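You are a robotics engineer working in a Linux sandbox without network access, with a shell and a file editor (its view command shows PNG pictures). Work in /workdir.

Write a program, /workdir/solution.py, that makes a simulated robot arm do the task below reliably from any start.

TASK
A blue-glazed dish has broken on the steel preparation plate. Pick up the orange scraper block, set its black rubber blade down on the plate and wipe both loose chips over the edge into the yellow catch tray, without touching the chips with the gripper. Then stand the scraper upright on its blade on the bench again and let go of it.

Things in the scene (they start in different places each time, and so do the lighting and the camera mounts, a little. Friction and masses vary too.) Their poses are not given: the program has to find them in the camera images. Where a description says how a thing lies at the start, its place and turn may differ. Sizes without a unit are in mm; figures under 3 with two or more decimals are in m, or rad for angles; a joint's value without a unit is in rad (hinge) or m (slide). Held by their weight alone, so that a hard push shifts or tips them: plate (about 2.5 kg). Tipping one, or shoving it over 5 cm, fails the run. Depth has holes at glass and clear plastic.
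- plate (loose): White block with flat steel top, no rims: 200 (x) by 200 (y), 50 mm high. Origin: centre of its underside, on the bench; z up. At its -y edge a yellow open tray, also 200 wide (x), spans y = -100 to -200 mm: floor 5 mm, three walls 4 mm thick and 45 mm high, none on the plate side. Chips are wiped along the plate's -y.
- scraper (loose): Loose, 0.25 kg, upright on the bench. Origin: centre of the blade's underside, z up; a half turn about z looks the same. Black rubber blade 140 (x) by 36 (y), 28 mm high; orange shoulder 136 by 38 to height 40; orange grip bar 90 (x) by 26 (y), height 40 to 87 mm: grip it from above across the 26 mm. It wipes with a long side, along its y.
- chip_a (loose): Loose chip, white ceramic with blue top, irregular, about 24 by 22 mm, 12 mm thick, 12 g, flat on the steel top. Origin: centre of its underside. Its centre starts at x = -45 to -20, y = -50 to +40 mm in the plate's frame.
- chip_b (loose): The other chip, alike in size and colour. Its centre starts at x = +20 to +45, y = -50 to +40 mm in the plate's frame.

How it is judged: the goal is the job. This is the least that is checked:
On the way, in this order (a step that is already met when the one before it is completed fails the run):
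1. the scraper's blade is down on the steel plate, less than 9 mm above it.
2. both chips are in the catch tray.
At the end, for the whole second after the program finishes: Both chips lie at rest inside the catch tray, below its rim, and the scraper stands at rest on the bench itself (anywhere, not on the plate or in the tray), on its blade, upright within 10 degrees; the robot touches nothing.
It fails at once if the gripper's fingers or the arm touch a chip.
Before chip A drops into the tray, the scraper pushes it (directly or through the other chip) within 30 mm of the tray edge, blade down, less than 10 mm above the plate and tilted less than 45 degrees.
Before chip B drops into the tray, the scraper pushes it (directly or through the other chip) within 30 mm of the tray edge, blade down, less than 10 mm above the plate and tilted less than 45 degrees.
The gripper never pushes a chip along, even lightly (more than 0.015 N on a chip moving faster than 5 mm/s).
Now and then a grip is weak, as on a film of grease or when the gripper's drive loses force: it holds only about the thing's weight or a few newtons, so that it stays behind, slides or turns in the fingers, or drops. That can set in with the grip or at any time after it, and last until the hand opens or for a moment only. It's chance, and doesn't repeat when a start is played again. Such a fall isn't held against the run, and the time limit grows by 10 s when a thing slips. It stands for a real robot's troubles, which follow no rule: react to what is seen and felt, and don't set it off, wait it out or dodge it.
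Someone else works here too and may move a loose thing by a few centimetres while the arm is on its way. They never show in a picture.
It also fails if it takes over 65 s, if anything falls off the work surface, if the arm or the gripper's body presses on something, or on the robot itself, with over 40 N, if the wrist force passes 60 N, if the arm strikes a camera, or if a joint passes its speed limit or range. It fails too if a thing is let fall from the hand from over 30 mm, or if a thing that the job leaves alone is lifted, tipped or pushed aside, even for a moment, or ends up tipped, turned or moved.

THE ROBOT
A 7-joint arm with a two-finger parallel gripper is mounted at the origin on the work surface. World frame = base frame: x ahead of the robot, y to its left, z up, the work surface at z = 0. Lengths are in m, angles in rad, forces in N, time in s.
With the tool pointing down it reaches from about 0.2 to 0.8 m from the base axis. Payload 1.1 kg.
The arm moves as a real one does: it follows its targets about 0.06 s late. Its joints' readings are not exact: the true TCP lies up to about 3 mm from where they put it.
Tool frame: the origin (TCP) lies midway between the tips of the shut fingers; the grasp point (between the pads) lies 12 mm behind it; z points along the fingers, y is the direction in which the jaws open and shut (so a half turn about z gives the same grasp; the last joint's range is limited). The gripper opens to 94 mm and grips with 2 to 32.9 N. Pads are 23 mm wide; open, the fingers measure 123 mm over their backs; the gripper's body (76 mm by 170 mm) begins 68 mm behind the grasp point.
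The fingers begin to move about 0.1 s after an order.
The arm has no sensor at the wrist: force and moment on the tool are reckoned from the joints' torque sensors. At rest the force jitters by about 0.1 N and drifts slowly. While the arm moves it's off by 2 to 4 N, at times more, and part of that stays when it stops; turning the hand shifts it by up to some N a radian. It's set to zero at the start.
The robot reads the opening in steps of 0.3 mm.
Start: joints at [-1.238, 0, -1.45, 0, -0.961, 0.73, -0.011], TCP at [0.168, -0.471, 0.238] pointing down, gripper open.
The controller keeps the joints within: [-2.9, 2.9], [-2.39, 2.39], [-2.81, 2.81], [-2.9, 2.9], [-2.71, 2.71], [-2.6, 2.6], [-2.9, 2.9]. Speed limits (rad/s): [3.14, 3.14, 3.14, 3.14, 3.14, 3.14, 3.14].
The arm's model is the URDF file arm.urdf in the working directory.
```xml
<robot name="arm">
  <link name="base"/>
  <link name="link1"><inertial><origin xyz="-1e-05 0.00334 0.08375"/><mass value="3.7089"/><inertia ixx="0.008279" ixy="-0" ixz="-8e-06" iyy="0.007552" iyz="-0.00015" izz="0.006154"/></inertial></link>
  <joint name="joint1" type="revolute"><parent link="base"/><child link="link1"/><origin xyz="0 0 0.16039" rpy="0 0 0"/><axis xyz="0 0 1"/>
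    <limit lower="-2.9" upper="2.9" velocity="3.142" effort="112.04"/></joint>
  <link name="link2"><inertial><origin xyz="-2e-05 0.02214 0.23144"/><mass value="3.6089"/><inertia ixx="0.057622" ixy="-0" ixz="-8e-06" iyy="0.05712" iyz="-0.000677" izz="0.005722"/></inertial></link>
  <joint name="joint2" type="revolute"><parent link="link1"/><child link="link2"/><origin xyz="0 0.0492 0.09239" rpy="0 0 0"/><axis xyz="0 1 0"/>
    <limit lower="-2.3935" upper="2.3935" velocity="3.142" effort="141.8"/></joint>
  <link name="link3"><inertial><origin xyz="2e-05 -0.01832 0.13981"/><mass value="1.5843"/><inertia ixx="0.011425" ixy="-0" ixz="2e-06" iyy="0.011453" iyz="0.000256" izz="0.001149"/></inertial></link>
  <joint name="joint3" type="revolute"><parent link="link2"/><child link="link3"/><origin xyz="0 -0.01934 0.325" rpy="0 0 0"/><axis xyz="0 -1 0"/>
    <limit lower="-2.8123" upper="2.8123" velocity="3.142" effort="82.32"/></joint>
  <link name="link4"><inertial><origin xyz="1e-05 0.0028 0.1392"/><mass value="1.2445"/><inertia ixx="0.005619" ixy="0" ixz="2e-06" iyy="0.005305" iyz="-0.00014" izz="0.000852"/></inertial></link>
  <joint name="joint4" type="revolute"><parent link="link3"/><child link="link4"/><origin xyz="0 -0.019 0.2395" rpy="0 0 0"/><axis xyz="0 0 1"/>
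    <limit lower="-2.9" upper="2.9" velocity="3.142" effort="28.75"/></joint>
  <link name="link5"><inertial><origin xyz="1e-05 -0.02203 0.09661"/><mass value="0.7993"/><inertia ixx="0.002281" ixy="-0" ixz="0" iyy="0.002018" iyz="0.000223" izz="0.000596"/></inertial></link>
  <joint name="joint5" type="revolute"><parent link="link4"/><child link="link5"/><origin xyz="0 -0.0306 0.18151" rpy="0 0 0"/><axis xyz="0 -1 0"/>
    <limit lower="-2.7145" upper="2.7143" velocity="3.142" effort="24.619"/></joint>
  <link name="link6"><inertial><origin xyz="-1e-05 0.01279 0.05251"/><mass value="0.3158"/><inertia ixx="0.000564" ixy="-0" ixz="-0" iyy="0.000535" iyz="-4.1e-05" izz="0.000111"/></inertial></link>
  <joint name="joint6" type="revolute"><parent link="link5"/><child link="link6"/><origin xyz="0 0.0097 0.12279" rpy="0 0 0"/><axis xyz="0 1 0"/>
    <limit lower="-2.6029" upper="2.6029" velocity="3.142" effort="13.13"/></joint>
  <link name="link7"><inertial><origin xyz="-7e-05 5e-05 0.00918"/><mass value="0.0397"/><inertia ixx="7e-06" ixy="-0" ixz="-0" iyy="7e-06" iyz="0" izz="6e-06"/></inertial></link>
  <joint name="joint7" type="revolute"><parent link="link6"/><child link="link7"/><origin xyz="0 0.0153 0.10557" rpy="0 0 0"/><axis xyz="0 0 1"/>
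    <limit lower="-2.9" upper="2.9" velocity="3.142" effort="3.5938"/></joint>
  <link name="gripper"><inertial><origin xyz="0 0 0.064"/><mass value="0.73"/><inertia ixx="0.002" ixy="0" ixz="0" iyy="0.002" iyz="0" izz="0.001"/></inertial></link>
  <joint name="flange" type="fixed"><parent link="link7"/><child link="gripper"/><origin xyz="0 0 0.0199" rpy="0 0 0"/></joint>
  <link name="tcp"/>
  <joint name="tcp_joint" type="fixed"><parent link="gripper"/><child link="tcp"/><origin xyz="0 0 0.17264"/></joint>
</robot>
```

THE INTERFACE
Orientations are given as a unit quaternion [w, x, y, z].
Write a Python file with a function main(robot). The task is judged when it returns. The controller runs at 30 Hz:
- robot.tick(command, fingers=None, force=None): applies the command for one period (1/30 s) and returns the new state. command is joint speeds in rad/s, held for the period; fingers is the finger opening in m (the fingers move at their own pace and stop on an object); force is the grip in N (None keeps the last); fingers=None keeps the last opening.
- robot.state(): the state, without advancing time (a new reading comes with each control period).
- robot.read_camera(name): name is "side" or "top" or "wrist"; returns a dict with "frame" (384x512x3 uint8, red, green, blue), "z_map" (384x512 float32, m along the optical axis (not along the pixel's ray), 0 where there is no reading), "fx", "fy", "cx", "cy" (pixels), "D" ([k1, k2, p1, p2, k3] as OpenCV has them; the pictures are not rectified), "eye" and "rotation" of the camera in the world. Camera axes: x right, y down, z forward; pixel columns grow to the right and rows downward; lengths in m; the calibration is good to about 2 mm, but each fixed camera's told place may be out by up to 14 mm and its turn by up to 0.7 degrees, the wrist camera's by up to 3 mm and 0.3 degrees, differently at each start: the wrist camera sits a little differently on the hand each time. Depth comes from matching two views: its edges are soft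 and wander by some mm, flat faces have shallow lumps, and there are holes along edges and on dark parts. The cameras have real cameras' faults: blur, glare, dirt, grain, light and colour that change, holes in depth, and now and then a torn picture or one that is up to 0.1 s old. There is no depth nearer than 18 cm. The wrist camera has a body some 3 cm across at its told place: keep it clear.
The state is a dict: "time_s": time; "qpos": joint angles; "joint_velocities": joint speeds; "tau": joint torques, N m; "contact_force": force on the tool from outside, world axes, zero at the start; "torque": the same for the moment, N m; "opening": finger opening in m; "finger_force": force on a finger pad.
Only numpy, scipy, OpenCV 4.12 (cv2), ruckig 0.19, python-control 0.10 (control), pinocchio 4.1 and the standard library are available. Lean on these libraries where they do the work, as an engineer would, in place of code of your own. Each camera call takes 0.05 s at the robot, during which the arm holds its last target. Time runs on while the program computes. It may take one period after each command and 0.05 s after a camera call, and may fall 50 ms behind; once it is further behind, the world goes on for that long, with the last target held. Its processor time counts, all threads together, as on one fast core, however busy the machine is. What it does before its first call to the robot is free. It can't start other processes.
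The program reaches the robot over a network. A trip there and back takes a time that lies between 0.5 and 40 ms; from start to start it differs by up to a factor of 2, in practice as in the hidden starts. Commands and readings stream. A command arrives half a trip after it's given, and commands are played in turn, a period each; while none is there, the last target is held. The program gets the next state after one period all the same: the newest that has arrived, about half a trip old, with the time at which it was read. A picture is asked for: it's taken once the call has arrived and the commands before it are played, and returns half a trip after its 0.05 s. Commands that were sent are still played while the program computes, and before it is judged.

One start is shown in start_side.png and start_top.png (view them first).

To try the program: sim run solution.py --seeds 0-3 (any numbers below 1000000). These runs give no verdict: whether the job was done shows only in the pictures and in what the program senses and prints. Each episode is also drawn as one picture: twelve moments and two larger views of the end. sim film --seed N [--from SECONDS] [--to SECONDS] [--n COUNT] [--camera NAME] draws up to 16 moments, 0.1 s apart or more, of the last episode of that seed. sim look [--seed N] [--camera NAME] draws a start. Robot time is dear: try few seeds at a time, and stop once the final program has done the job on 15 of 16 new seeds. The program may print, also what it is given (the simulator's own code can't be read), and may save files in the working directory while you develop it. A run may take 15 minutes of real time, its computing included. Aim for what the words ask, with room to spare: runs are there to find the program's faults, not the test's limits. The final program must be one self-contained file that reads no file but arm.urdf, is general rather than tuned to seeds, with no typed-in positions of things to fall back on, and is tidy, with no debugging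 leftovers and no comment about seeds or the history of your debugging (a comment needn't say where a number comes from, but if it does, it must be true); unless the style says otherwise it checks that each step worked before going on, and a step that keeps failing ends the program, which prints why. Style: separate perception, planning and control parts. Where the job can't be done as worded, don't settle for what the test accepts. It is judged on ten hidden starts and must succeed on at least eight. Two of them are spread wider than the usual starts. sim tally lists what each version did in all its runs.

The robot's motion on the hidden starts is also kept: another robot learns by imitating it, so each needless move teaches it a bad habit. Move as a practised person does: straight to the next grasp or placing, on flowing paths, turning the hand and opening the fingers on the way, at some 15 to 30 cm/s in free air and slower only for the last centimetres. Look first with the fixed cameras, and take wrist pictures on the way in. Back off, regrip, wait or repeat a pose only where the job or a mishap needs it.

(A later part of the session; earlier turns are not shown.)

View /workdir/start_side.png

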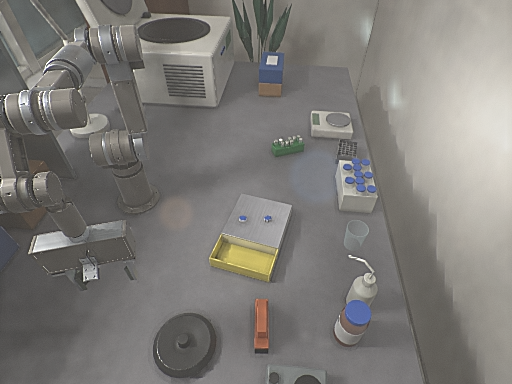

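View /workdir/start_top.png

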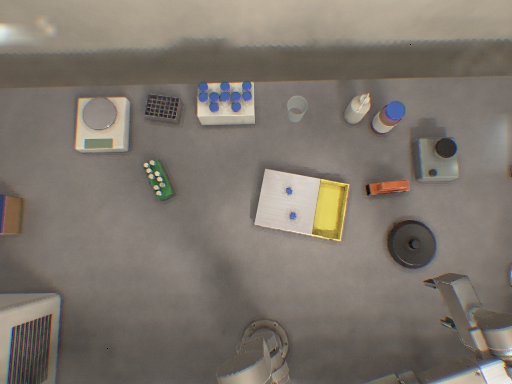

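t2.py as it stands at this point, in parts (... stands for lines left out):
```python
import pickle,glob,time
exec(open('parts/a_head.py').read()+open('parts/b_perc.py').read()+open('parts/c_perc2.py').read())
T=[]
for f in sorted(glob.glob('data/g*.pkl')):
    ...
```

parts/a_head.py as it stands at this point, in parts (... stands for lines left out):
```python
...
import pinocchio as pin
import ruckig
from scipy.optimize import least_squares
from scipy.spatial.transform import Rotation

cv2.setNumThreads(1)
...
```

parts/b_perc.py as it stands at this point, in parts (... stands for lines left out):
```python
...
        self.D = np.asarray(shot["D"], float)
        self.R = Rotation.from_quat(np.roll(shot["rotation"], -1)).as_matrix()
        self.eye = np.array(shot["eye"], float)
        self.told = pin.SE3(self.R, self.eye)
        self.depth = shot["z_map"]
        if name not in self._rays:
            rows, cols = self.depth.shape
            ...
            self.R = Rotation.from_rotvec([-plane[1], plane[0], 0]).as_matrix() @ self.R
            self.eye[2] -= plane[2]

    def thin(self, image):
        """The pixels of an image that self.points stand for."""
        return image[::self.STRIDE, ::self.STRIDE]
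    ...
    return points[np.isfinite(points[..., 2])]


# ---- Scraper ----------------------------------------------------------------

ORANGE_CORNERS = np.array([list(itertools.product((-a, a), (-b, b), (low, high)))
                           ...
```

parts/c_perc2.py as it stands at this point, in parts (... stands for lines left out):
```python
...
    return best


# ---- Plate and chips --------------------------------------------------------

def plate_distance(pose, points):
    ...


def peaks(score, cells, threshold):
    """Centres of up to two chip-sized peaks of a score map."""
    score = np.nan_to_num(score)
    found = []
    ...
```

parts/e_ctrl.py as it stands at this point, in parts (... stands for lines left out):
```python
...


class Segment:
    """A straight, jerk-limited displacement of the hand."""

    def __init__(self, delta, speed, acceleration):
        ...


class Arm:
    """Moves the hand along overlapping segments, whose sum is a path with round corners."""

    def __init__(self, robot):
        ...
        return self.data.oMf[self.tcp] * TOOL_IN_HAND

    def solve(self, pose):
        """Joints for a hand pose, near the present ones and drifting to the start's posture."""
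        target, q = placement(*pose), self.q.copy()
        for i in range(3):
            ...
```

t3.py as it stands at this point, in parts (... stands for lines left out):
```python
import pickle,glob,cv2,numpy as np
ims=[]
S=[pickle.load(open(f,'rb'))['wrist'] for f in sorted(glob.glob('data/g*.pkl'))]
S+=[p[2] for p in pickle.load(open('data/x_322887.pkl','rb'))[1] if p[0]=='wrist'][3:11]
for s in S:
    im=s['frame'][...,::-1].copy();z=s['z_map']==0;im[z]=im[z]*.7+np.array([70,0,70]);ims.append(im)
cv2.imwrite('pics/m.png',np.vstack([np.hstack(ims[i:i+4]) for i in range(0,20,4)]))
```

```bash
cd /workdir; python3 - <<'E'
import re
s=open('parts/a_head.py').read()
s=s.replace("from scipy.spatial.transform","from scipy.spatial import cKDTree\nfrom scipy.spatial.transform")
open('parts/a_head.py','w').write(s)
s=open('parts/b_perc.py').read()
s=s[:s.index('# ---- Scraper')]
s=s.replace("        self.told = pin.SE3(self.R, self.eye)\n","")
s=s.replace('''    def thin(self''','''        
    @property
    def placement(self):
        return pin.SE3(self.R, self.eye)

    def thin(self''').replace("\n\n        \n","\n\n")
open('parts/b_perc.py','w').write(s)
s=open('parts/c_perc2.py').read()
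s=s[s.index('# ---- Plate and chips'):s.index('CELL = ')]
open('parts/c2_plate.py','w').write(s)
E
rm parts/c_perc2.py
cat > parts/c1_scraper.py <<'E'
# ---- Scraper ----------------------------------------------------------------
# Its pose is (x, y, z, roll, pitch, yaw).

ORANGE_CORNERS = np.array([list(itertools.product((-a, a), (-b, b), (low, high)))
                           for a, b, low, high in ORANGE_BOXES])
POSE_SCALE = np.array([0.01, 0.01, 0.01, 0.1, 0.1, 0.1])
ON_SUPPORT = [0, 1, 5]  # what is unknown of a pose at rest on a known support
WRIST_ROWS = 192        # the hand fills the wrist picture below this row
GOOD_MATCH = 0.75


def scraper_placement(pose):
    return pin.SE3(pin.rpy.rpyToMatrix(*pose[3:]), np.array(pose[:3]))


@dataclass
class Patch:
    """An orange patch: its outline on the camera's unit image plane, and its depth points."""
    view: View
    outline: np.ndarray
    points: np.ndarray

    def outline_error(self, pose):
        """Pixels by which the outline lies outside the silhouette of a scraper at a pose."""
        in_camera = self.view.placement.actInv(scraper_placement(pose))
        distances = []
        for corners in ORANGE_CORNERS @ in_camera.rotation.T + in_camera.translation:
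            flat = corners[:, :2] / np.maximum(corners[:, 2:], 0.01)
            hull = flat[cv2.convexHull(flat.astype(np.float32), returnPoints=False)[:, 0]]
            edges = np.roll(hull, -1, axis=0) - hull
            normals = edges[:, ::-1] * (1, -1) / (np.linalg.norm(edges, axis=1)[:, None] + 1e-12)
            distances.append((self.outline @ normals.T - (hull * normals).sum(axis=1)).max(axis=1))
        return np.minimum(*distances) * self.view.K[0, 0]

    def match(self, pose):
        return np.mean(np.abs(self.outline_error(pose)) < 2.0)


def orange_patches(view):
    """The orange patches of a view that are not known to lie beyond the arm's reach."""
    mask = view.orange.copy()
    last_row = WRIST_ROWS if view.name == "wrist" else len(mask)
    mask[last_row:] = False
    patches = []
    for blob in blobs(mask, 60):
        points = finite(view.points[view.thin(blob)]).astype(float)
        if len(points) >= 10:
            x, y, z = np.median(points, axis=0)
            if x < 0 or np.hypot(x, y) > REACH[1] + 0.05 or not -0.01 < z < 0.3:
                continue
        elif view.name != "wrist":
            continue
        contours, _ = cv2.findContours(blob.astype(np.uint8), cv2.RETR_EXTERNAL, cv2.CHAIN_APPROX_NONE)
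        pixels = np.vstack(contours)[:, 0]
        pixels = pixels[(pixels > 0).all(axis=1) & (pixels < (mask.shape[1] - 1, last_row - 1)).all(axis=1)]
        if len(pixels) >= 30:
            patches.append(Patch(view, view.rays(sample(pixels, 160))[:, :2], sample(points, 120)))
    return patches


def fit_pose(error, guess, free):
    """Robustly minimise error(pose) over the free entries of a scraper pose."""
    pose = np.array(guess, float)

    def residual(values):
        pose[free] = values
        return error(pose)

    for loss, width in (("soft_l1", 2.0), ("cauchy", 1.0)):
        pose[free] = least_squares(residual, pose[free], loss=loss, f_scale=width,
                                   x_scale=POSE_SCALE[free], max_nfev=12, ftol=1e-3).x
    return pose


def long_axis(xy):
    axis = np.linalg.eigh(np.cov(xy.T))[1][:, 1]
    return np.arctan2(axis[1], axis[0])


def find_standing_scraper(views):
    """The pose of the scraper upright on the bench, averaged over the views that show it; or None."""
    fits = []
    for view in views:
        for patch in orange_patches(view):
            x, y, _ = np.median(patch.points, axis=0)
            pose = fit_pose(patch.outline_error, (x, y, 0, 0, 0, long_axis(patch.points[:, :2])),
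                            ON_SUPPORT)
            length = np.ptp(to_local(pose, patch.points[:, :2])[:, 0])
            if patch.match(pose) > GOOD_MATCH and length > BLADE_HALF_LENGTH:
                fits.append((patch.match(pose) * len(patch.outline), pose))
    if not fits:
        return None
    best = max(fits, key=lambda fit: fit[0])[1]
    offsets = np.array([pose - best for _, pose in fits])
    offsets[:, 5] = wrap(offsets[:, 5], np.pi)
    return best + offsets[np.linalg.norm(offsets[:, :2], axis=1) < 0.03].mean(axis=0)


def track_scraper(view, guess, free=ON_SUPPORT):
    """The scraper's pose near a guess, by its outline in a view; or None."""
    expected = view.placement.actInv(scraper_placement(guess).act(np.array([0, 0, 0.04])))
    for patch in orange_patches(view):
        if np.linalg.norm(patch.outline - expected[:2] / expected[2], axis=1).min() * expected[2] > 0.1:
            continue
        pose = fit_pose(patch.outline_error, guess, free)
        if patch.match(pose) > GOOD_MATCH and np.linalg.norm(pose[:3] - guess[:3]) < 0.08:
            return pose
    return None


E
cat > parts/c3_chips.py <<'E'
CELL = 0.002
PLATE_GRID = np.dstack(np.meshgrid(*2 * [np.arange(-0.095, 0.096, CELL)]))
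TRAY_GRID = np.dstack(np.meshgrid(np.arange(-0.091, 0.092, CELL), np.arange(-0.191, -0.102, CELL)))


def spots(value, clear):
    """Chip-sized rises of a map above its surroundings; NaN where it is out of sight."""
    def mean(sigma):
        weight = clear.astype(np.float32)
        return (cv2.GaussianBlur(value * weight, (0, 0), sigma / CELL)
                / np.maximum(cv2.GaussianBlur(weight, (0, 0), sigma / CELL), 1e-3))

    return np.where(clear, mean(0.004) - mean(0.02), np.nan)


def peaks(score, cells, threshold):
    """Centres of up to two chip-sized peaks of a score map."""
    score = np.nan_to_num(score)
    found = []
    for _ in range(2):
        top = np.unravel_index(np.argmax(score), score.shape)
        if score[top] < threshold:
            break
        away = np.linalg.norm(cells - cells[top], axis=2)
        weight = np.maximum(score - score[top] / 2, 0) * (away < 0.8 * CHIP_RADIUS)
        found.append(np.tensordot(weight, cells, 2) / weight.sum())
        score = np.where(np.linalg.norm(cells - found[-1], axis=2) < 1.25 * CHIP_RADIUS, 0, score)
    return np.reshape(found, (-1, 2))


def chips_on_plate(sights, believed=()):
    """Chip centres in the plate's frame, from (view, plate pose in that view) pairs.

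    A believed chip whose place no view shows is kept.
    """
    score = np.full(PLATE_GRID.shape[:2], np.nan)
    for view, plate in sights:
        rgb, clear = view.rectify(plate, PLATE_GRID, PLATE_TOP + CHIP_HEIGHT)
        blue = (rgb[..., 2] - np.maximum(rgb[..., 0], rgb[..., 1])) / (rgb.mean(axis=2) + 0.2)
        if clear.sum() > 300:
            score = np.fmax(score, spots(np.maximum(blue - np.median(blue[clear]), -0.03), clear))
    chips = list(peaks(score, PLATE_GRID, 0.1))
    for chip in believed:
        hidden = np.isnan(score[np.linalg.norm(PLATE_GRID - chip, axis=2) < CHIP_RADIUS / 2])
        if hidden.any() and all(np.linalg.norm(chip - c) > 1.25 * CHIP_RADIUS for c in chips):
            chips.append(chip)
    return np.reshape(chips[:2], (-1, 2))


def chips_in_tray(sights):
    """Centres of the chips in the tray, blue or white side up, in the plate's frame."""
    score = np.full(TRAY_GRID.shape[:2], np.nan)
    for view, plate in sights:
        rgb, clear = view.rectify(plate, TRAY_GRID, TRAY_FLOOR + CHIP_HEIGHT)
        pale = rgb[..., 2] / (rgb[..., :2].mean(axis=2) + 0.05)
        pale -= np.median(pale, axis=1, keepdims=True)
        score = np.fmax(score, spots(pale, clear))
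    return peaks(score, TRAY_GRID, 0.08)


# ---- Everything else on the bench -------------------------------------------

def footprint_distance(plate, xy):
    """Signed distance from the outline of the plate with its tray."""
    return box_distance(to_local(plate, xy), (0, -TRAY_LENGTH / 2),
                        (PLATE_HALF, PLATE_HALF + TRAY_LENGTH / 2))


def thin_out(points, cell):
    """The highest point of each square cell."""
    points = points[np.argsort(-points[:, 2])]
    keys = np.floor(points[:, :2] / cell).astype(int) @ (1, 10000)
    return points[np.unique(keys, return_index=True)[1]]


def map_bench(top, plate, scraper, arm_points):
    """Points of bare bench and of the things to leave alone, from the top camera."""
    unknown_height = 0.12  # assumed for glass, which gives no depth
    points = top.points.copy()
    points[..., 2] = cv2.medianBlur(np.nan_to_num(points[..., 2]), 3)
    holes = cv2.morphologyEx((top.depth == 0).astype(np.uint8), cv2.MORPH_OPEN, np.ones((7, 7), np.uint8))
    rays = top.rays(np.argwhere(np.pad(holes, (0, 1), constant_values=1))[::5, ::-1]) @ top.R.T
    glass = top.eye + rays * (unknown_height / 2 - top.eye[2]) / rays[:, 2:] + (0, 0, unknown_height / 2)
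    points = np.vstack([points[np.isfinite(points[..., 0])], glass])
    points = points[(points[:, 0] > -0.1) & (np.hypot(points[:, 0], points[:, 1]) < REACH[1] + 0.15)]
    ours = (footprint_distance(plate, points[:, :2]) < 0.015) & (points[:, 2] < PLATE_TOP + 0.03)
    ours |= box_distance(to_local(scraper, points[:, :2]), 0, (BLADE_HALF_LENGTH, BLADE_HALF_WIDTH)) < 0.025
    bare = thin_out(points[ours | (np.abs(points[:, 2]) < 0.012)], 0.015)
    things = thin_out(points[~ours & (points[:, 2] > 0.014) & (points[:, 2] < 0.3)], 0.012)
    of_arm = cKDTree(arm_points[:, :2]).query(things[:, :2])[0] < 0.14
    return bare, things[~of_arm]


E
cat > parts/d_plan.py <<'E'
# =============================================================================
# Planning
# =============================================================================

GRASP_HEIGHT = 0.050  # TCP above the blade's underside: fingertips just clear of the shoulder
BLADE = (BLADE_HALF_LENGTH, BLADE_HALF_WIDTH)
OPEN_FINGERS = (0.012, 0.062)
HAND_BODY = (0.095, 0.085)  # half sizes, the wrist camera included
HAND_BODY_RISE = 0.080


class Bench:
    """Where the hand and the scraper fit among the things on the bench."""

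    def __init__(self, bare, things):
        self.bare = cKDTree(bare[:, :2])
        self.things = things

    def tallest(self, pose, half, margin):
        """Height of the tallest thing within a margin of a rectangle at a flat pose."""
        near = self.things[np.abs(self.things[:, :2] - pose[:2]).max(axis=1) < max(half) * 1.5 + margin]
        return near[box_distance(to_local(pose, near[:, :2]), 0, half) < margin, 2].max(initial=0.0)

    def safe_height(self, pose, plate, loaded):
        """The lowest TCP height for passing a flat pose with room to spare."""
        half, hang = (BLADE, GRASP_HEIGHT) if loaded else (OPEN_FINGERS, 0.0)
        below = self.tallest(pose, half, 0.025)
        if plate_gap(pose, half, plate) < 0.015:
            below = max(below, PLATE_TOP + CHIP_HEIGHT)
        return max(below + hang, self.tallest(pose, HAND_BODY, 0.02) - HAND_BODY_RISE) + 0.028

    def route(self, start, goal, plate, loaded):
        """The height for going straight between two flat poses, and the free run at each end."""
        length = np.linalg.norm(goal[:2] - start[:2])
        shares = np.linspace(0, 1, 4 + int(length / 0.025))
        heights = np.array([self.safe_height(start + s * (goal - start), plate, loaded) for s in shares])
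        raised = shares[heights > heights.min() + 0.005]
        if not len(raised):
            return heights.max(), 0.0, 0.0
        return heights.max(), raised[0] * length, (1 - raised[-1]) * length

    def parking_place(self, plate, yaw, towards):
        """The free flat pose for the scraper that is nearest to a point; or None."""
        places = self.bare.data
        radius = np.linalg.norm(places, axis=1)
        places = places[(radius > REACH[0] + 0.08) & (radius < REACH[1] - 0.12) & (places[:, 0] > 0.2)
                        & (footprint_distance(plate, places) > 0.065)
                        & (cKDTree(self.things[:, :2]).query(places)[0] > 0.075)]
        for place in places[np.argsort(np.linalg.norm(places - towards, axis=1))]:
            pose = np.array([*place, yaw])
            if (plate_gap(pose, BLADE, plate) > 0.03
                    and self.tallest(pose, BLADE, 0.055) == 0
                    and self.tallest(pose, HAND_BODY, 0.03) < GRASP_HEIGHT + HAND_BODY_RISE - 0.03
                    and self.bare.query(rim(pose, np.add(BLADE, 0.02)))[0].max() < 0.02):
                return pose
        return None


def rim(pose, half):
    """Points along the two long sides of a rectangle."""
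    return to_world(pose, np.array(list(itertools.product(np.linspace(-1, 1, 7), (-1, 1)))) * half)


def plate_gap(pose, half, plate):
    return footprint_distance(plate, rim(pose, half)).min()


def grasp_yaw(scraper_yaw, hand_yaw, next_yaw):
    """Of the two ways to hold the scraper, the one with the least turning before and after."""
    near = next_yaw + wrap(scraper_yaw - next_yaw, np.pi)
    return min((near - np.pi, near, near + np.pi),
               key=lambda yaw: abs(yaw - hand_yaw) + 1.5 * abs(yaw - next_yaw))


@dataclass
class Stroke:
    """A straight wipe, square to the blade, as flat blade poses in the world."""
    start: np.ndarray    # behind the chips
    landing: np.ndarray  # the first pose with enough of the blade over the plate to rest on it
    end: np.ndarray
    swept: list          # indices of the chips that it takes along


def plan_stroke(chips, plate, bench):
    """The best next stroke: both chips at once if the blade spans them well, else one."""
    gap, overrun, support = 0.011, 0.008, 0.012
    angle, offset = (a.ravel() for a in np.meshgrid(np.radians(np.arange(-20, 21, 2.5)),
                                                    np.arange(-0.11, 0.111, 0.004)))
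    sin, cos = np.sin(angle), np.cos(angle)
    x, y = chips[:, :1], chips[:, 1:]
    across, along = x * cos + y * sin - offset, y * cos - x * sin
    exit_x = np.abs(x + (y + PLATE_HALF) * sin / cos)

    def over(value, limit):
        return np.maximum(value - limit, 0)

    options = []
    for swept in ([0, 1], [0], [1]) if len(chips) == 2 else ([0],):
        start = along[swept].max(axis=0) + CHIP_RADIUS + gap + BLADE_HALF_WIDTH
        landing = np.minimum(start, (PLATE_HALF - support - offset * sin) / cos + BLADE_HALF_WIDTH)
        end = ((-PLATE_HALF - overrun - (across[swept] + offset) * sin) / cos).min(axis=0) + BLADE_HALF_WIDTH
        off_centre = np.abs(across[swept]).max(axis=0)
        sideways = np.maximum(np.abs(offset * cos - start * sin), np.abs(offset * cos - end * sin))
        cost = (0.06 * np.abs(angle) + 0.1 * off_centre + over(off_centre, 0.038)
                + 20 * over(off_centre, 0.050)
                + (1.5 * over(exit_x[swept], 0.060) + 20 * over(exit_x[swept], 0.074)).sum(axis=0)
                + 0.5 * over(sideways, PLATE_HALF - BLADE_HALF_LENGTH)
                + over(-offset * sin - end * cos, PLATE_HALF - 0.005))
        for other in set(range(len(chips))) - set(swept):
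            clearance = np.maximum(np.abs(across[other]) - BLADE_HALF_LENGTH,
                                   along[other] - start - BLADE_HALF_WIDTH) - CHIP_RADIUS
            cost += 0.1 + 20 * over(0.012, clearance)
        options += [(cost[i], angle[i], offset[i], (start[i], landing[i], end[i]), swept)
                    for i in np.argsort(cost)[:25]]

    best_cost, best = np.inf, None
    for cost, turn, shift, stops, swept in sorted(options, key=lambda option: option[0]):
        if cost >= best_cost:
            break
        frame = np.array([*plate[:2], plate[2] + turn])
        stroke = Stroke(*(np.array([*to_world(frame, (shift, s)), frame[2]]) for s in stops), swept)
        swath = (BLADE_HALF_LENGTH, BLADE_HALF_WIDTH + (stops[0] - stops[2]) / 2)
        if bench.tallest((stroke.start + stroke.end) / 2, swath, 0.012) > PLATE_TOP - 0.01:
            cost += 0.2
        if cost < best_cost:
            best_cost, best = cost, stroke
    return best


E
cat > parts/e_ctrl.py <<'E'
# =============================================================================
# Control
# =============================================================================

PERIOD = 1 / 30
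JOINT_LIMITS = np.array([2.9, 2.39, 2.81, 2.9, 2.71, 2.6, 2.9]) - 0.05
JOINT_SPEED = 2.2
TOOL_IN_HAND = pin.SE3(np.diag([-1.0, 1.0, -1.0]), np.zeros(3))
TURN_RADIUS = 0.18  # a turn of the hand counts as travel at this radius
FAST, BRISK, WIPE, CREEP = 0.28, 0.18, 0.10, 0.022
GRIP_FORCE = 24.0
TOUCH_FORCE = 3.0
WIPE_FORCE = 2.5
BUMP_FORCE = 12.0


class Mishap(Exception):
    """A step went wrong in a way that another try may put right."""


class Segment:
    """A straight, jerk-limited displacement of the hand."""

    def __init__(self, delta, speed, acceleration):
        self.delta = delta
        self.length = max(np.linalg.norm(delta[:3]), TURN_RADIUS * np.abs(delta[3:]).max(), 1e-6)
        self.time = self.done = 0.0
        self.wish = ruckig.InputParameter(1)
        self.wish.target_position = [self.length]
        self.wish.max_velocity = [speed]
        self.wish.max_acceleration = [acceleration]
        self.wish.max_jerk = [8 * acceleration]
        self.profile = ruckig.Trajectory(1)
        ruckig.Ruckig(1).calculate(self.wish, self.profile)

    def advance(self, dt):
        self.time = min(self.time + dt, self.profile.duration)
        before, self.done = self.done, self.profile.at_time(self.time)[0][0] / self.length
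        return (self.done - before) * self.delta

    def brake(self):
        wish = self.wish
        wish.current_position, wish.current_velocity, _ = self.profile.at_time(self.time)
        wish.control_interface = ruckig.ControlInterface.Velocity
        wish.max_acceleration, wish.max_jerk = [2.5], [40.0]
        ruckig.Ruckig(1).calculate(wish, self.profile)
        self.time = 0.0

    @property
    def finished(self):
        return self.time >= self.profile.duration


class Arm:
    """Moves the hand along overlapping segments, whose sum is a path with round corners."""

    def __init__(self, robot):
        self.robot = robot
        self.model = pin.buildModelFromUrdf("arm.urdf")
        self.data = self.model.createData()
        self.tcp = self.model.getFrameId("tcp")
        self.state = robot.state()
        self.q = np.array(self.state["qpos"])
        self.posture = self.q.copy()
        hand = self.hand(self.q)
        self.pose = np.array([*hand.translation, pin.rpy.matrixToRpy(hand.rotation)[2]])
        self.segments = []
        self.forces = [np.array(self.state["contact_force"])] * 30
        self.fingers = None
        self.holding = False

    # ---- Kinematics

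    def hand(self, q):
        pin.framesForwardKinematics(self.model, self.data, q)
        return self.data.oMf[self.tcp] * TOOL_IN_HAND

    def skeleton(self):
        """Points along the arm's links."""
        tip = self.position
        joints = [self.data.oMi[j].translation for j in range(1, self.model.njoints)] + [tip]
        return np.vstack([np.linspace(a, b, 8) for a, b in itertools.pairwise(joints)])

    def solve(self, pose):
        """Joints for a hand pose, near the present ones and drifting to the start's posture."""
        target, q = placement(*pose), self.q.copy()
        for i in range(3):
            hand = self.hand(q)
            error = np.r_[target.translation - hand.translation,
                          pin.log3(target.rotation @ hand.rotation.T)]
            J = pin.computeFrameJacobian(self.model, self.data, q, self.tcp, pin.LOCAL_WORLD_ALIGNED)
            inverse = J.T @ np.linalg.inv(J @ J.T + 1e-5 * np.eye(6))
            q += inverse @ error
            if i == 0:
                pull = (self.posture - q) * (0, 1, 1, 1, 1, 1, 0)
                q += (pull - inverse @ J @ pull) * min(np.linalg.norm(error[:3]) * 10, 0.1)
        return np.clip(q, -JOINT_LIMITS, JOINT_LIMITS)

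    # ---- Readings

    @property
    def position(self):
        return self.hand(np.array(self.state["qpos"])).translation

    @property
    def goal(self):
        return self.pose + sum((1 - s.done) * s.delta for s in self.segments)

    @property
    def remaining(self):
        return sum((1 - s.done) * s.length for s in self.segments)

    @property
    def force(self):
        return (self.forces[-1] + self.forces[-2]) / 2

    @property
    def background_force(self):
        """The force of a moment ago: the reading drifts, so contact shows as a change."""
        return np.median(self.forces[-16:-4], axis=0)

    # ---- Motion

    def tick(self):
        for segment in self.segments:
            self.pose += segment.advance(PERIOD)
        self.segments = [s for s in self.segments if not s.finished]
        speeds = (self.solve(self.pose) - self.q) / PERIOD
        speeds /= max(1.0, np.abs(speeds).max() / JOINT_SPEED)
        self.q += speeds * PERIOD
        self.state = self.robot.tick(speeds, self.fingers, GRIP_FORCE)
        self.forces = self.forces[1:] + [np.array(self.state["contact_force"])]
        if self.holding and self.state["opening"] < BAR_WIDTH - 0.008:
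            self.holding = False
            raise Mishap("the scraper slid out of the fingers")

    def wait(self, seconds):
        for _ in range(round(seconds / PERIOD)):
            self.tick()

    def head_for(self, goal, speed, acceleration=0.9):
        self.segments.append(Segment(np.asarray(goal, float) - self.goal, speed, acceleration))

    def head_for_height(self, z, speed):
        goal = self.goal
        goal[2] = z
        self.head_for(goal, speed)

    def run(self, blend=0.0):
        """Go on until no more than `blend` of the path is left; backs off from a bump."""
        while self.segments and self.remaining > blend:
            self.tick()
            change = self.force - self.background_force
            if max(np.linalg.norm(change[:2]), change[2]) > BUMP_FORCE:
                self.yield_to_contact()
                raise Mishap("bumped into something")

    def move(self, goal, speed, blend=0.0):
        self.head_for(goal, speed)
        self.run(blend)

    def stop(self):
        for segment in self.segments:
            segment.brake()
        while self.segments:
            self.tick()

    def yield_to_contact(self):
        """Drop the motion and take the target back to where the hand is."""
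        self.segments = []
        self.pose[:3] = self.position

    def touch_down(self, expected, slow_from):
        """Lower the hand until it meets something; returns the TCP's height there, or None.

        It creeps from `slow_from` above the expected height to a little below it.
        """
        self.head_for_height(expected + slow_from, BRISK * 0.8)
        creeping = False
        while self.segments:
            if not creeping and self.remaining < 0.006:
                self.head_for_height(expected - 0.008, CREEP)
                creeping = True
            self.tick()
            height = self.position[2]
            limit = TOUCH_FORCE if height < expected + 0.004 else 2 * TOUCH_FORCE
            if self.force[2] - self.background_force[2] > limit:
                self.segments = []
                self.pose[2] = height
                return height
        return None

    def slide(self, goal, surface, free_force):
        """Slide along a level surface, met at a TCP height, pressing on it lightly."""
        self.head_for([goal[0], goal[1], self.goal[2], goal[2]], WIPE, acceleration=0.35)
        while self.segments:
            load = self.force - free_force
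            if np.linalg.norm(load[:2]) > BUMP_FORCE + 3:
                self.yield_to_contact()
                raise Mishap("the blade was stopped")
            above = self.position[2] - surface
            if above > 0.0008:
                rate = -3.0 * above
            elif above < -0.0015 and load[2] < WIPE_FORCE:
                rate = 0.0
            else:
                rate = 0.0013 * (load[2] - WIPE_FORCE)
            self.pose[2] += np.clip(rate, -0.006, 0.02) * PERIOD
            self.tick()

    # ---- Gripper

    def grip(self):
        """Close the fingers; True if they hold something as thick as the grip bar."""
        self.fingers = 0.0
        for _ in range(round(1.5 / PERIOD)):
            before = self.state["opening"]
            self.tick()
            stopped = abs(self.state["opening"] - before) < 0.0005
            if stopped and not self.segments and self.state["finger_force"] > GRIP_FORCE / 2:
                break
        self.holding = abs(self.state["opening"] - BAR_WIDTH) < 0.004
        return self.holding

    def release(self, opening):
        self.holding = False
        self.fingers = opening
        for _ in range(round(1.0 / PERIOD)):
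            if self.state["opening"] > min(opening - 0.002, BAR_WIDTH + 0.008):
                break
            self.tick()


E
cat > parts/f_task.py <<'E'
# =============================================================================
# Task
# =============================================================================

OPENING = 0.070
MAX_MISHAPS = 5


def flat(pose):
    return np.array([pose[0], pose[1], pose[-1]])


def hand_at(pose, z):
    return np.array([pose[0], pose[1], z, pose[-1]])


class Job:
    def __init__(self, robot):
        self.robot = robot
        self.arm = Arm(robot)
        self.scraper = self.plate = self.chips = self.bench = None
        self.hang = GRASP_HEIGHT  # the TCP's measured height above the blade's underside
        self.side_shift = np.zeros(2)

    def say(self, text):
        print(f"{self.arm.state['time_s']:5.1f} s  {text}")

    # ---- Looking

    def look(self, *names):
        shots = [self.robot.read_camera(name) for name in names]
        return [View(name, shot) for name, shot in zip(names, shots)]

    def survey(self):
        """Find everything with the fixed cameras."""
        for _ in range(5):
            views = self.look("top", "side")
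            self.scraper = find_standing_scraper(views)
            sights = [(view, plate) for view in views if (plate := find_plate(view)) is not None]
            self.chips = chips_on_plate(sights)
            if self.scraper is not None and len(self.chips) == 2:
                self.plate = sights[0][1]
                self.bench = Bench(*map_bench(views[0], self.plate, self.scraper, self.arm.skeleton()))
                return
            self.arm.wait(0.2)
        raise Failure("the fixed cameras do not show the scraper, the plate and both chips")

    def update_plate(self, views):
        """Bring the plate's pose and the chips on it up to date; the first view counts most."""
        sights = []
        for view in views:
            plate = fit_plate(view, self.plate)
            if plate is None and view.name != "wrist":
                plate = find_plate(view)
            if plate is not None:
                sights.append((view, plate))
        if sights:
            self.plate = sights[0][1]
            self.chips = chips_on_plate(sights, self.chips)
        return sights

    def check_grip(self, side):
        """Raise a Mishap if the side camera shows the held scraper hanging low or askew."""
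        for second_look in (False, True):
            hand = self.arm.position
            meant = np.array([*(hand[:2] + self.side_shift), hand[2] - self.hang, 0, 0, self.arm.pose[3]])
            seen = track_scraper(side, meant, free=[0, 2, 4])
            if seen is None:
                self.say("DBG grip unseen")
                return
            sag = meant[2] - seen[2] + BLADE_HALF_LENGTH * abs(seen[4])
            self.say(f"DBG grip {np.round(seen-meant,4)} sag {sag:.4f}")
            if sag < 0.012:
                return
            if second_look:
                self.hang += sag
                raise Mishap("the scraper has slipped in the fingers")
            self.arm.stop()
            self.arm.wait(0.15)
            side, = self.look("side")

    # ---- Moving

    def carry_to(self, place, blend):
        """Lift the scraper clear and carry it over a flat pose; returns `blend` short of it."""
        arm = self.arm
        height, free_run, _ = self.bench.route(flat(arm.goal), place, self.plate, loaded=True)
        height += self.hang - GRASP_HEIGHT
        lift = height - arm.goal[2]
        if lift > 0:
            arm.head_for_height(height, BRISK)
            arm.run(np.clip(lift - 0.04, 0.015, 0.025 + 0.5 * free_run))
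        arm.move(hand_at(place, height), FAST, blend)

    def pick_up(self):
        """Go to the scraper, steering by the wrist camera on the way in, and grip its bar."""
        arm = self.arm
        arm.fingers = OPENING
        yaw = grasp_yaw(self.scraper[5], arm.goal[3], self.plate[2])

        def above(rise):
            bar = scraper_placement(self.scraper).act(np.array([0, 0, GRASP_HEIGHT]))
            return np.array([bar[0], bar[1], bar[2] + rise, yaw + wrap(self.scraper[5] - yaw, np.pi)])

        def refresh():
            seen = track_scraper(self.look("wrist")[0], self.scraper)
            if seen is None:
                self.say("DBG unseen")
                return None
            change = seen - self.scraper
            self.say(f"DBG seen {change.round(4)}")
            self.scraper = seen
            return max(np.linalg.norm(change[:2]), 0.05 * abs(wrap(change[5], np.pi)))

        hover = above(0.085)
        hover[2] = max(hover[2], self.bench.route(flat(arm.goal), flat(hover), self.plate, loaded=False)[0])
        arm.move(hover, FAST, blend=0.05)
        refresh()
        for _ in range(4):
            arm.head_for(above(0.055), BRISK)
            arm.run(0.012)
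            change = refresh()
            if change is not None and change < 0.012:
                break
        else:
            raise Mishap("the wrist camera does not show the scraper where it should be")
        arm.head_for(above(0.055), WIPE)
        arm.move(above(0.0), BRISK * 0.8, blend=0.006)
        if not arm.grip():
            raise Mishap("the fingers did not close on the grip bar")
        self.hang = arm.position[2] - self.scraper[2]
        self.say("scraper gripped")

    def wipe(self):
        """Make one stroke."""
        arm = self.arm
        stroke = plan_stroke(self.chips, self.plate, self.bench)
        self.carry_to(stroke.start, blend=0.012)
        for _ in range(4):
            views = self.look("wrist", "side")
            sights = self.update_plate(views)
            if len(sights) == 2:
                self.side_shift = sights[1][1][:2] - sights[0][1][:2]
            self.check_grip(views[1])
            if not len(self.chips):
                return
            stroke = plan_stroke(self.chips, self.plate, self.bench)
            off = np.linalg.norm(stroke.start[:2] - arm.goal[:2])
            self.say(f"DBG plate {self.plate.round(4)} chips {self.chips.round(3).tolist()} off {off:.4f} {len(sights)} turn {stroke.start[2]-self.plate[2]:.2f} {stroke.swept}")
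            if sights and off < 0.06:
                break
            self.carry_to(stroke.start, blend=0.0)
        else:
            raise Mishap("no steady view of the plate")
        arm.move(hand_at(stroke.start, arm.goal[2]), BRISK, blend=0.015)

        surface = PLATE_TOP + self.hang
        if not np.allclose(stroke.start, stroke.landing):
            arm.head_for_height(surface + 0.006, BRISK * 0.8)
            arm.run(0.003)
            arm.move(hand_at(stroke.landing, surface + 0.006), WIPE, blend=0.003)
        touch = arm.touch_down(surface, slow_from=0.006)
        self.say(f"DBG touch {touch and touch-surface}")
        if touch is None or abs(touch - surface) > 0.004:
            raise Mishap("the blade did not come down flat on the plate")
        arm.slide(stroke.end, touch, arm.background_force)
        self.chips = np.delete(self.chips, stroke.swept, axis=0)
        self.say(f"wiped {len(stroke.swept)} of the chips")

    def put_down(self, finished):
        """Stand the scraper on the bench and let go, unless a finished job turns out not to be."""
        arm = self.arm
        towards = to_world(self.plate, (0, -PLATE_HALF / 2)) if finished else arm.goal[:2]
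        place = self.bench.parking_place(self.plate, arm.goal[3], towards)
        if place is None:
            raise Failure("no free place on the bench for the scraper")
        self.carry_to(place, blend=0.02)
        if finished:
            side, = self.look("side")
            self.update_plate([side])
            if len(self.chips):
                self.say("a chip is still on the plate")
                return
            self.check_grip(side)
        touch = arm.touch_down(self.hang, slow_from=0.008 if finished else 0.02)
        self.say(f"DBG touch {touch and touch-self.hang}")
        if touch is None:
            raise Mishap("the blade did not meet the bench")
        arm.release(OPENING)
        self.scraper = np.array([place[0], place[1], 0, 0, 0, place[2]])
        arm.head_for_height(SCRAPER_HEIGHT + 0.03, BRISK)
        arm.run()
        self.say("scraper set down")

    def verify(self):
        views = self.look("top", "side")
        sights = self.update_plate(views)
        self.say(f"DBG tray {chips_in_tray(sights).round(3).tolist()} plate {self.chips.tolist()} {find_standing_scraper(views)}")

    def run(self):
        self.survey()
        self.say(f"DBG {self.scraper.round(3)} {self.plate.round(3)} {self.chips.round(3).tolist()}")
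        try:
            self.pick_up()
            while self.arm.holding:
                if len(self.chips):
                    self.wipe()
                else:
                    self.put_down(finished=True)
            self.verify()
        except Mishap as m:
            self.say(m)
            self.arm.stop()
            self.arm.wait(0.5)
            self.look("top", "side", "wrist")


def main(robot):
    try:
        Job(robot).run()
    except Failure as failure:
        print(f"Stopped: {failure}")
E
cat > parts/z_dev.py <<'E'


import pickle as _pk
_main = main
def main(robot):
    log=[];pics=[];job=[]
    class W:
        def state(s): return robot.state()
        def tick(s,v,f=None,force=None):
            j=job[0]
            f,force=INJECT(j,f,force)
            st=robot.tick(v,f,force);log.append(dict(st,pose=j.arm.pose.copy(),q=j.arm.q.copy()));return st
        def read_camera(s,n):
            r=robot.read_camera(n);pics.append((n,'',r,robot.state(),job[0].arm.pose.copy()));return r
    job.append(Job(W()))
    try:
        job[0].run()
    except Failure as e: print("Stopped",e)
    finally:
        for l in log:l['tcp']=job[0].arm.hand(l['qpos']).translation.copy()
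        k=int(pics[0][2]['eye'][0]*1e6);_pk.dump((log,pics),open(f'data/{TAG}_{k}.pkl','wb'));print(k)
TAG='r'
def INJECT(j,f,force): return f,force
E
cat > build.sh <<'E'
cat parts/{a_head,b_perc,c1_scraper,c2_plate,c3_chips,d_plan,e_ctrl,f_task}.py > body.py
cat body.py parts/z_dev.py > dev.py
E
bash build.sh
cat > t4.py <<'E'
import pickle,glob,time
from body import *
class Rb:
    def __init__(s,d):s.d=d
    def state(s):return s.d['state']
    def read_camera(s,n):return s.d[n]
    def tick(s,*a):return s.d['state']
T=[]
for f in sorted(glob.glob('data/g*.pkl')):
    d=pickle.load(open(f,'rb'));j=Job(Rb(d));t=time.time();j.survey();t1=time.time();s=plan_stroke(j.chips,j.plate,j.bench);t2=time.time()
    pk=j.bench.parking_place(j.plate,s.end[2],to_world(j.plate,(0,-.05)));t3=time.time();sc=flat(j.scraper);sc[2]=grasp_yaw(sc[2],j.arm.pose[3],j.plate[2]);r=j.bench.route(sc,s.start,j.plate,True);t4=time.time()
    print(f,j.chips.round(3).tolist(),s.swept,round(s.start[2]-j.plate[2],2),np.round(r,3),np.round(j.bench.route(flat(j.arm.pose),sc,j.plate,False),3),np.round(j.bench.route(s.end,pk,j.plate,True),3),np.round(np.diff([t,t1,t2,t3,t4])*1e3))
    im=np.full((450,660,3),40,'u1');px=lambda p:np.round(np.stack([330-np.array(p)[...,1]*480,440-np.array(p)[...,0]*480],-1)).astype(int)
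    for p in px(j.bench.bare.data):cv2.circle(im,tuple(p),1,(100,100,100),-1)
    for p,z in zip(px(j.bench.things[:,:2]),j.bench.things[:,2]):cv2.circle(im,tuple(p),2,(0,int(255-z*1200),255),-1)
    def box(pose,h,c):cv2.polylines(im,[px(to_world(pose,np.array([[1,1],[1,-1],[-1,-1],[-1,1]])*h))],True,c)
    box(j.plate,(.1,.1),(255,255,255));box(s.start,BLADE,(0,255,0));box(s.end,BLADE,(0,255,0));box(pk,BLADE,(255,0,255));box(sc,BLADE,(0,128,255))
    for c in j.chips:cv2.circle(im,tuple(px(to_world(j.plate,c))),6,(255,100,0),-1)
    T.append(im)
cv2.imwrite('pics/m.png',np.vstack([np.hstack(T[i:i+3]) for i in range(0,12,3)]))
E
OMP_NUM_THREADS=1 python3 t4.py
```

View /workdir/pics/m.png

```text
data/g0_71677.pkl [[-0.059, -0.001], [0.023, 0.013]] [0, 1] 0.0 [0.14  0.175 0.   ] [0.028 0.    0.   ] [0.14  0.    0.019] [107.   1.   5.   3.]
data/g1_72169.pkl [[0.03, -0.017], [-0.072, 0.037]] [0, 1] 0.13 [0.14  0.107 0.   ] [0.028 0.    0.   ] [0.14 0.   0.02] [90.  1.  5.  3.]
data/g_314975.pkl [[0.067, 0.054], [0.006, 0.076]] [0, 1] -0.04 [0.14  0.178 0.   ] [0.064 0.141 0.121] [0.14  0.    0.037] [73.  1.  5.  3.]
data/g_322887.pkl [[0.051, -0.002], [-0.015, 0.001]] [0, 1] 0.0 [0.14  0.044 0.   ] [0.028 0.    0.   ] [0.14  0.    0.019] [80.  1.  4.  3.]
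data/g_326943.pkl [[0.064, -0.076], [0.002, -0.003]] [0, 1] 0.0 [0.14  0.083 0.   ] [0.028 0.    0.   ] [0.14 0.   0.02] [69.  1.  5.  2.]
data/g_334297.pkl [[-0.047, 0.039], [-0.047, -0.025]] [0, 1] 0.0 [0.14  0.161 0.   ] [0.028 0.    0.   ] [0.14  0.    0.019] [70.  1.  4.  2.]
data/g_338633.pkl [[0.037, -0.064], [-0.028, -0.058]] [0, 1] 0.0 [0.14  0.131 0.   ] [0.072 0.062 0.   ] [0.14  0.    0.019] [77.  1.  4.  2.]
data/g_339775.pkl [[-0.009, 0.051], [0.073, -0.052]] [0, 1] 0.0 [0.14  0.112 0.   ] [0.09  0.496 0.189] [0.14 0.   0.02] [77.  1.  4.  2.]
data/g_350731.pkl [[-0.016, 0.065], [0.045, -0.06]] [0, 1] 0.0 [0.14  0.112 0.   ] [0.028 0.    0.   ] [0.14 0.   0.02] [72.  1.  5.  3.]
data/g_356120.pkl [[0.029, 0.044], [-0.069, -0.054]] [0, 1] -0.04 [0.14  0.065 0.   ] [0.09  0.556 0.   ] [0.14  0.    0.019] [70.  1.  4.  1.]
data/g_357926.pkl [[0.001, -0.02], [0.039, -0.056]] [0, 1] 0.0 [0.14  0.254 0.   ] [0.09  0.328 0.234] [0.14  0.    0.018] [74.  1.  5.  3.]
data/g_361757.pkl [[-0.009, 0.05], [-0.048, -0.061]] [0, 1] 0.0 [0.14  0.066 0.   ] [0.028 0.    0.   ] [0.14  0.    0.018] [73.  1.  5.  3.]
```

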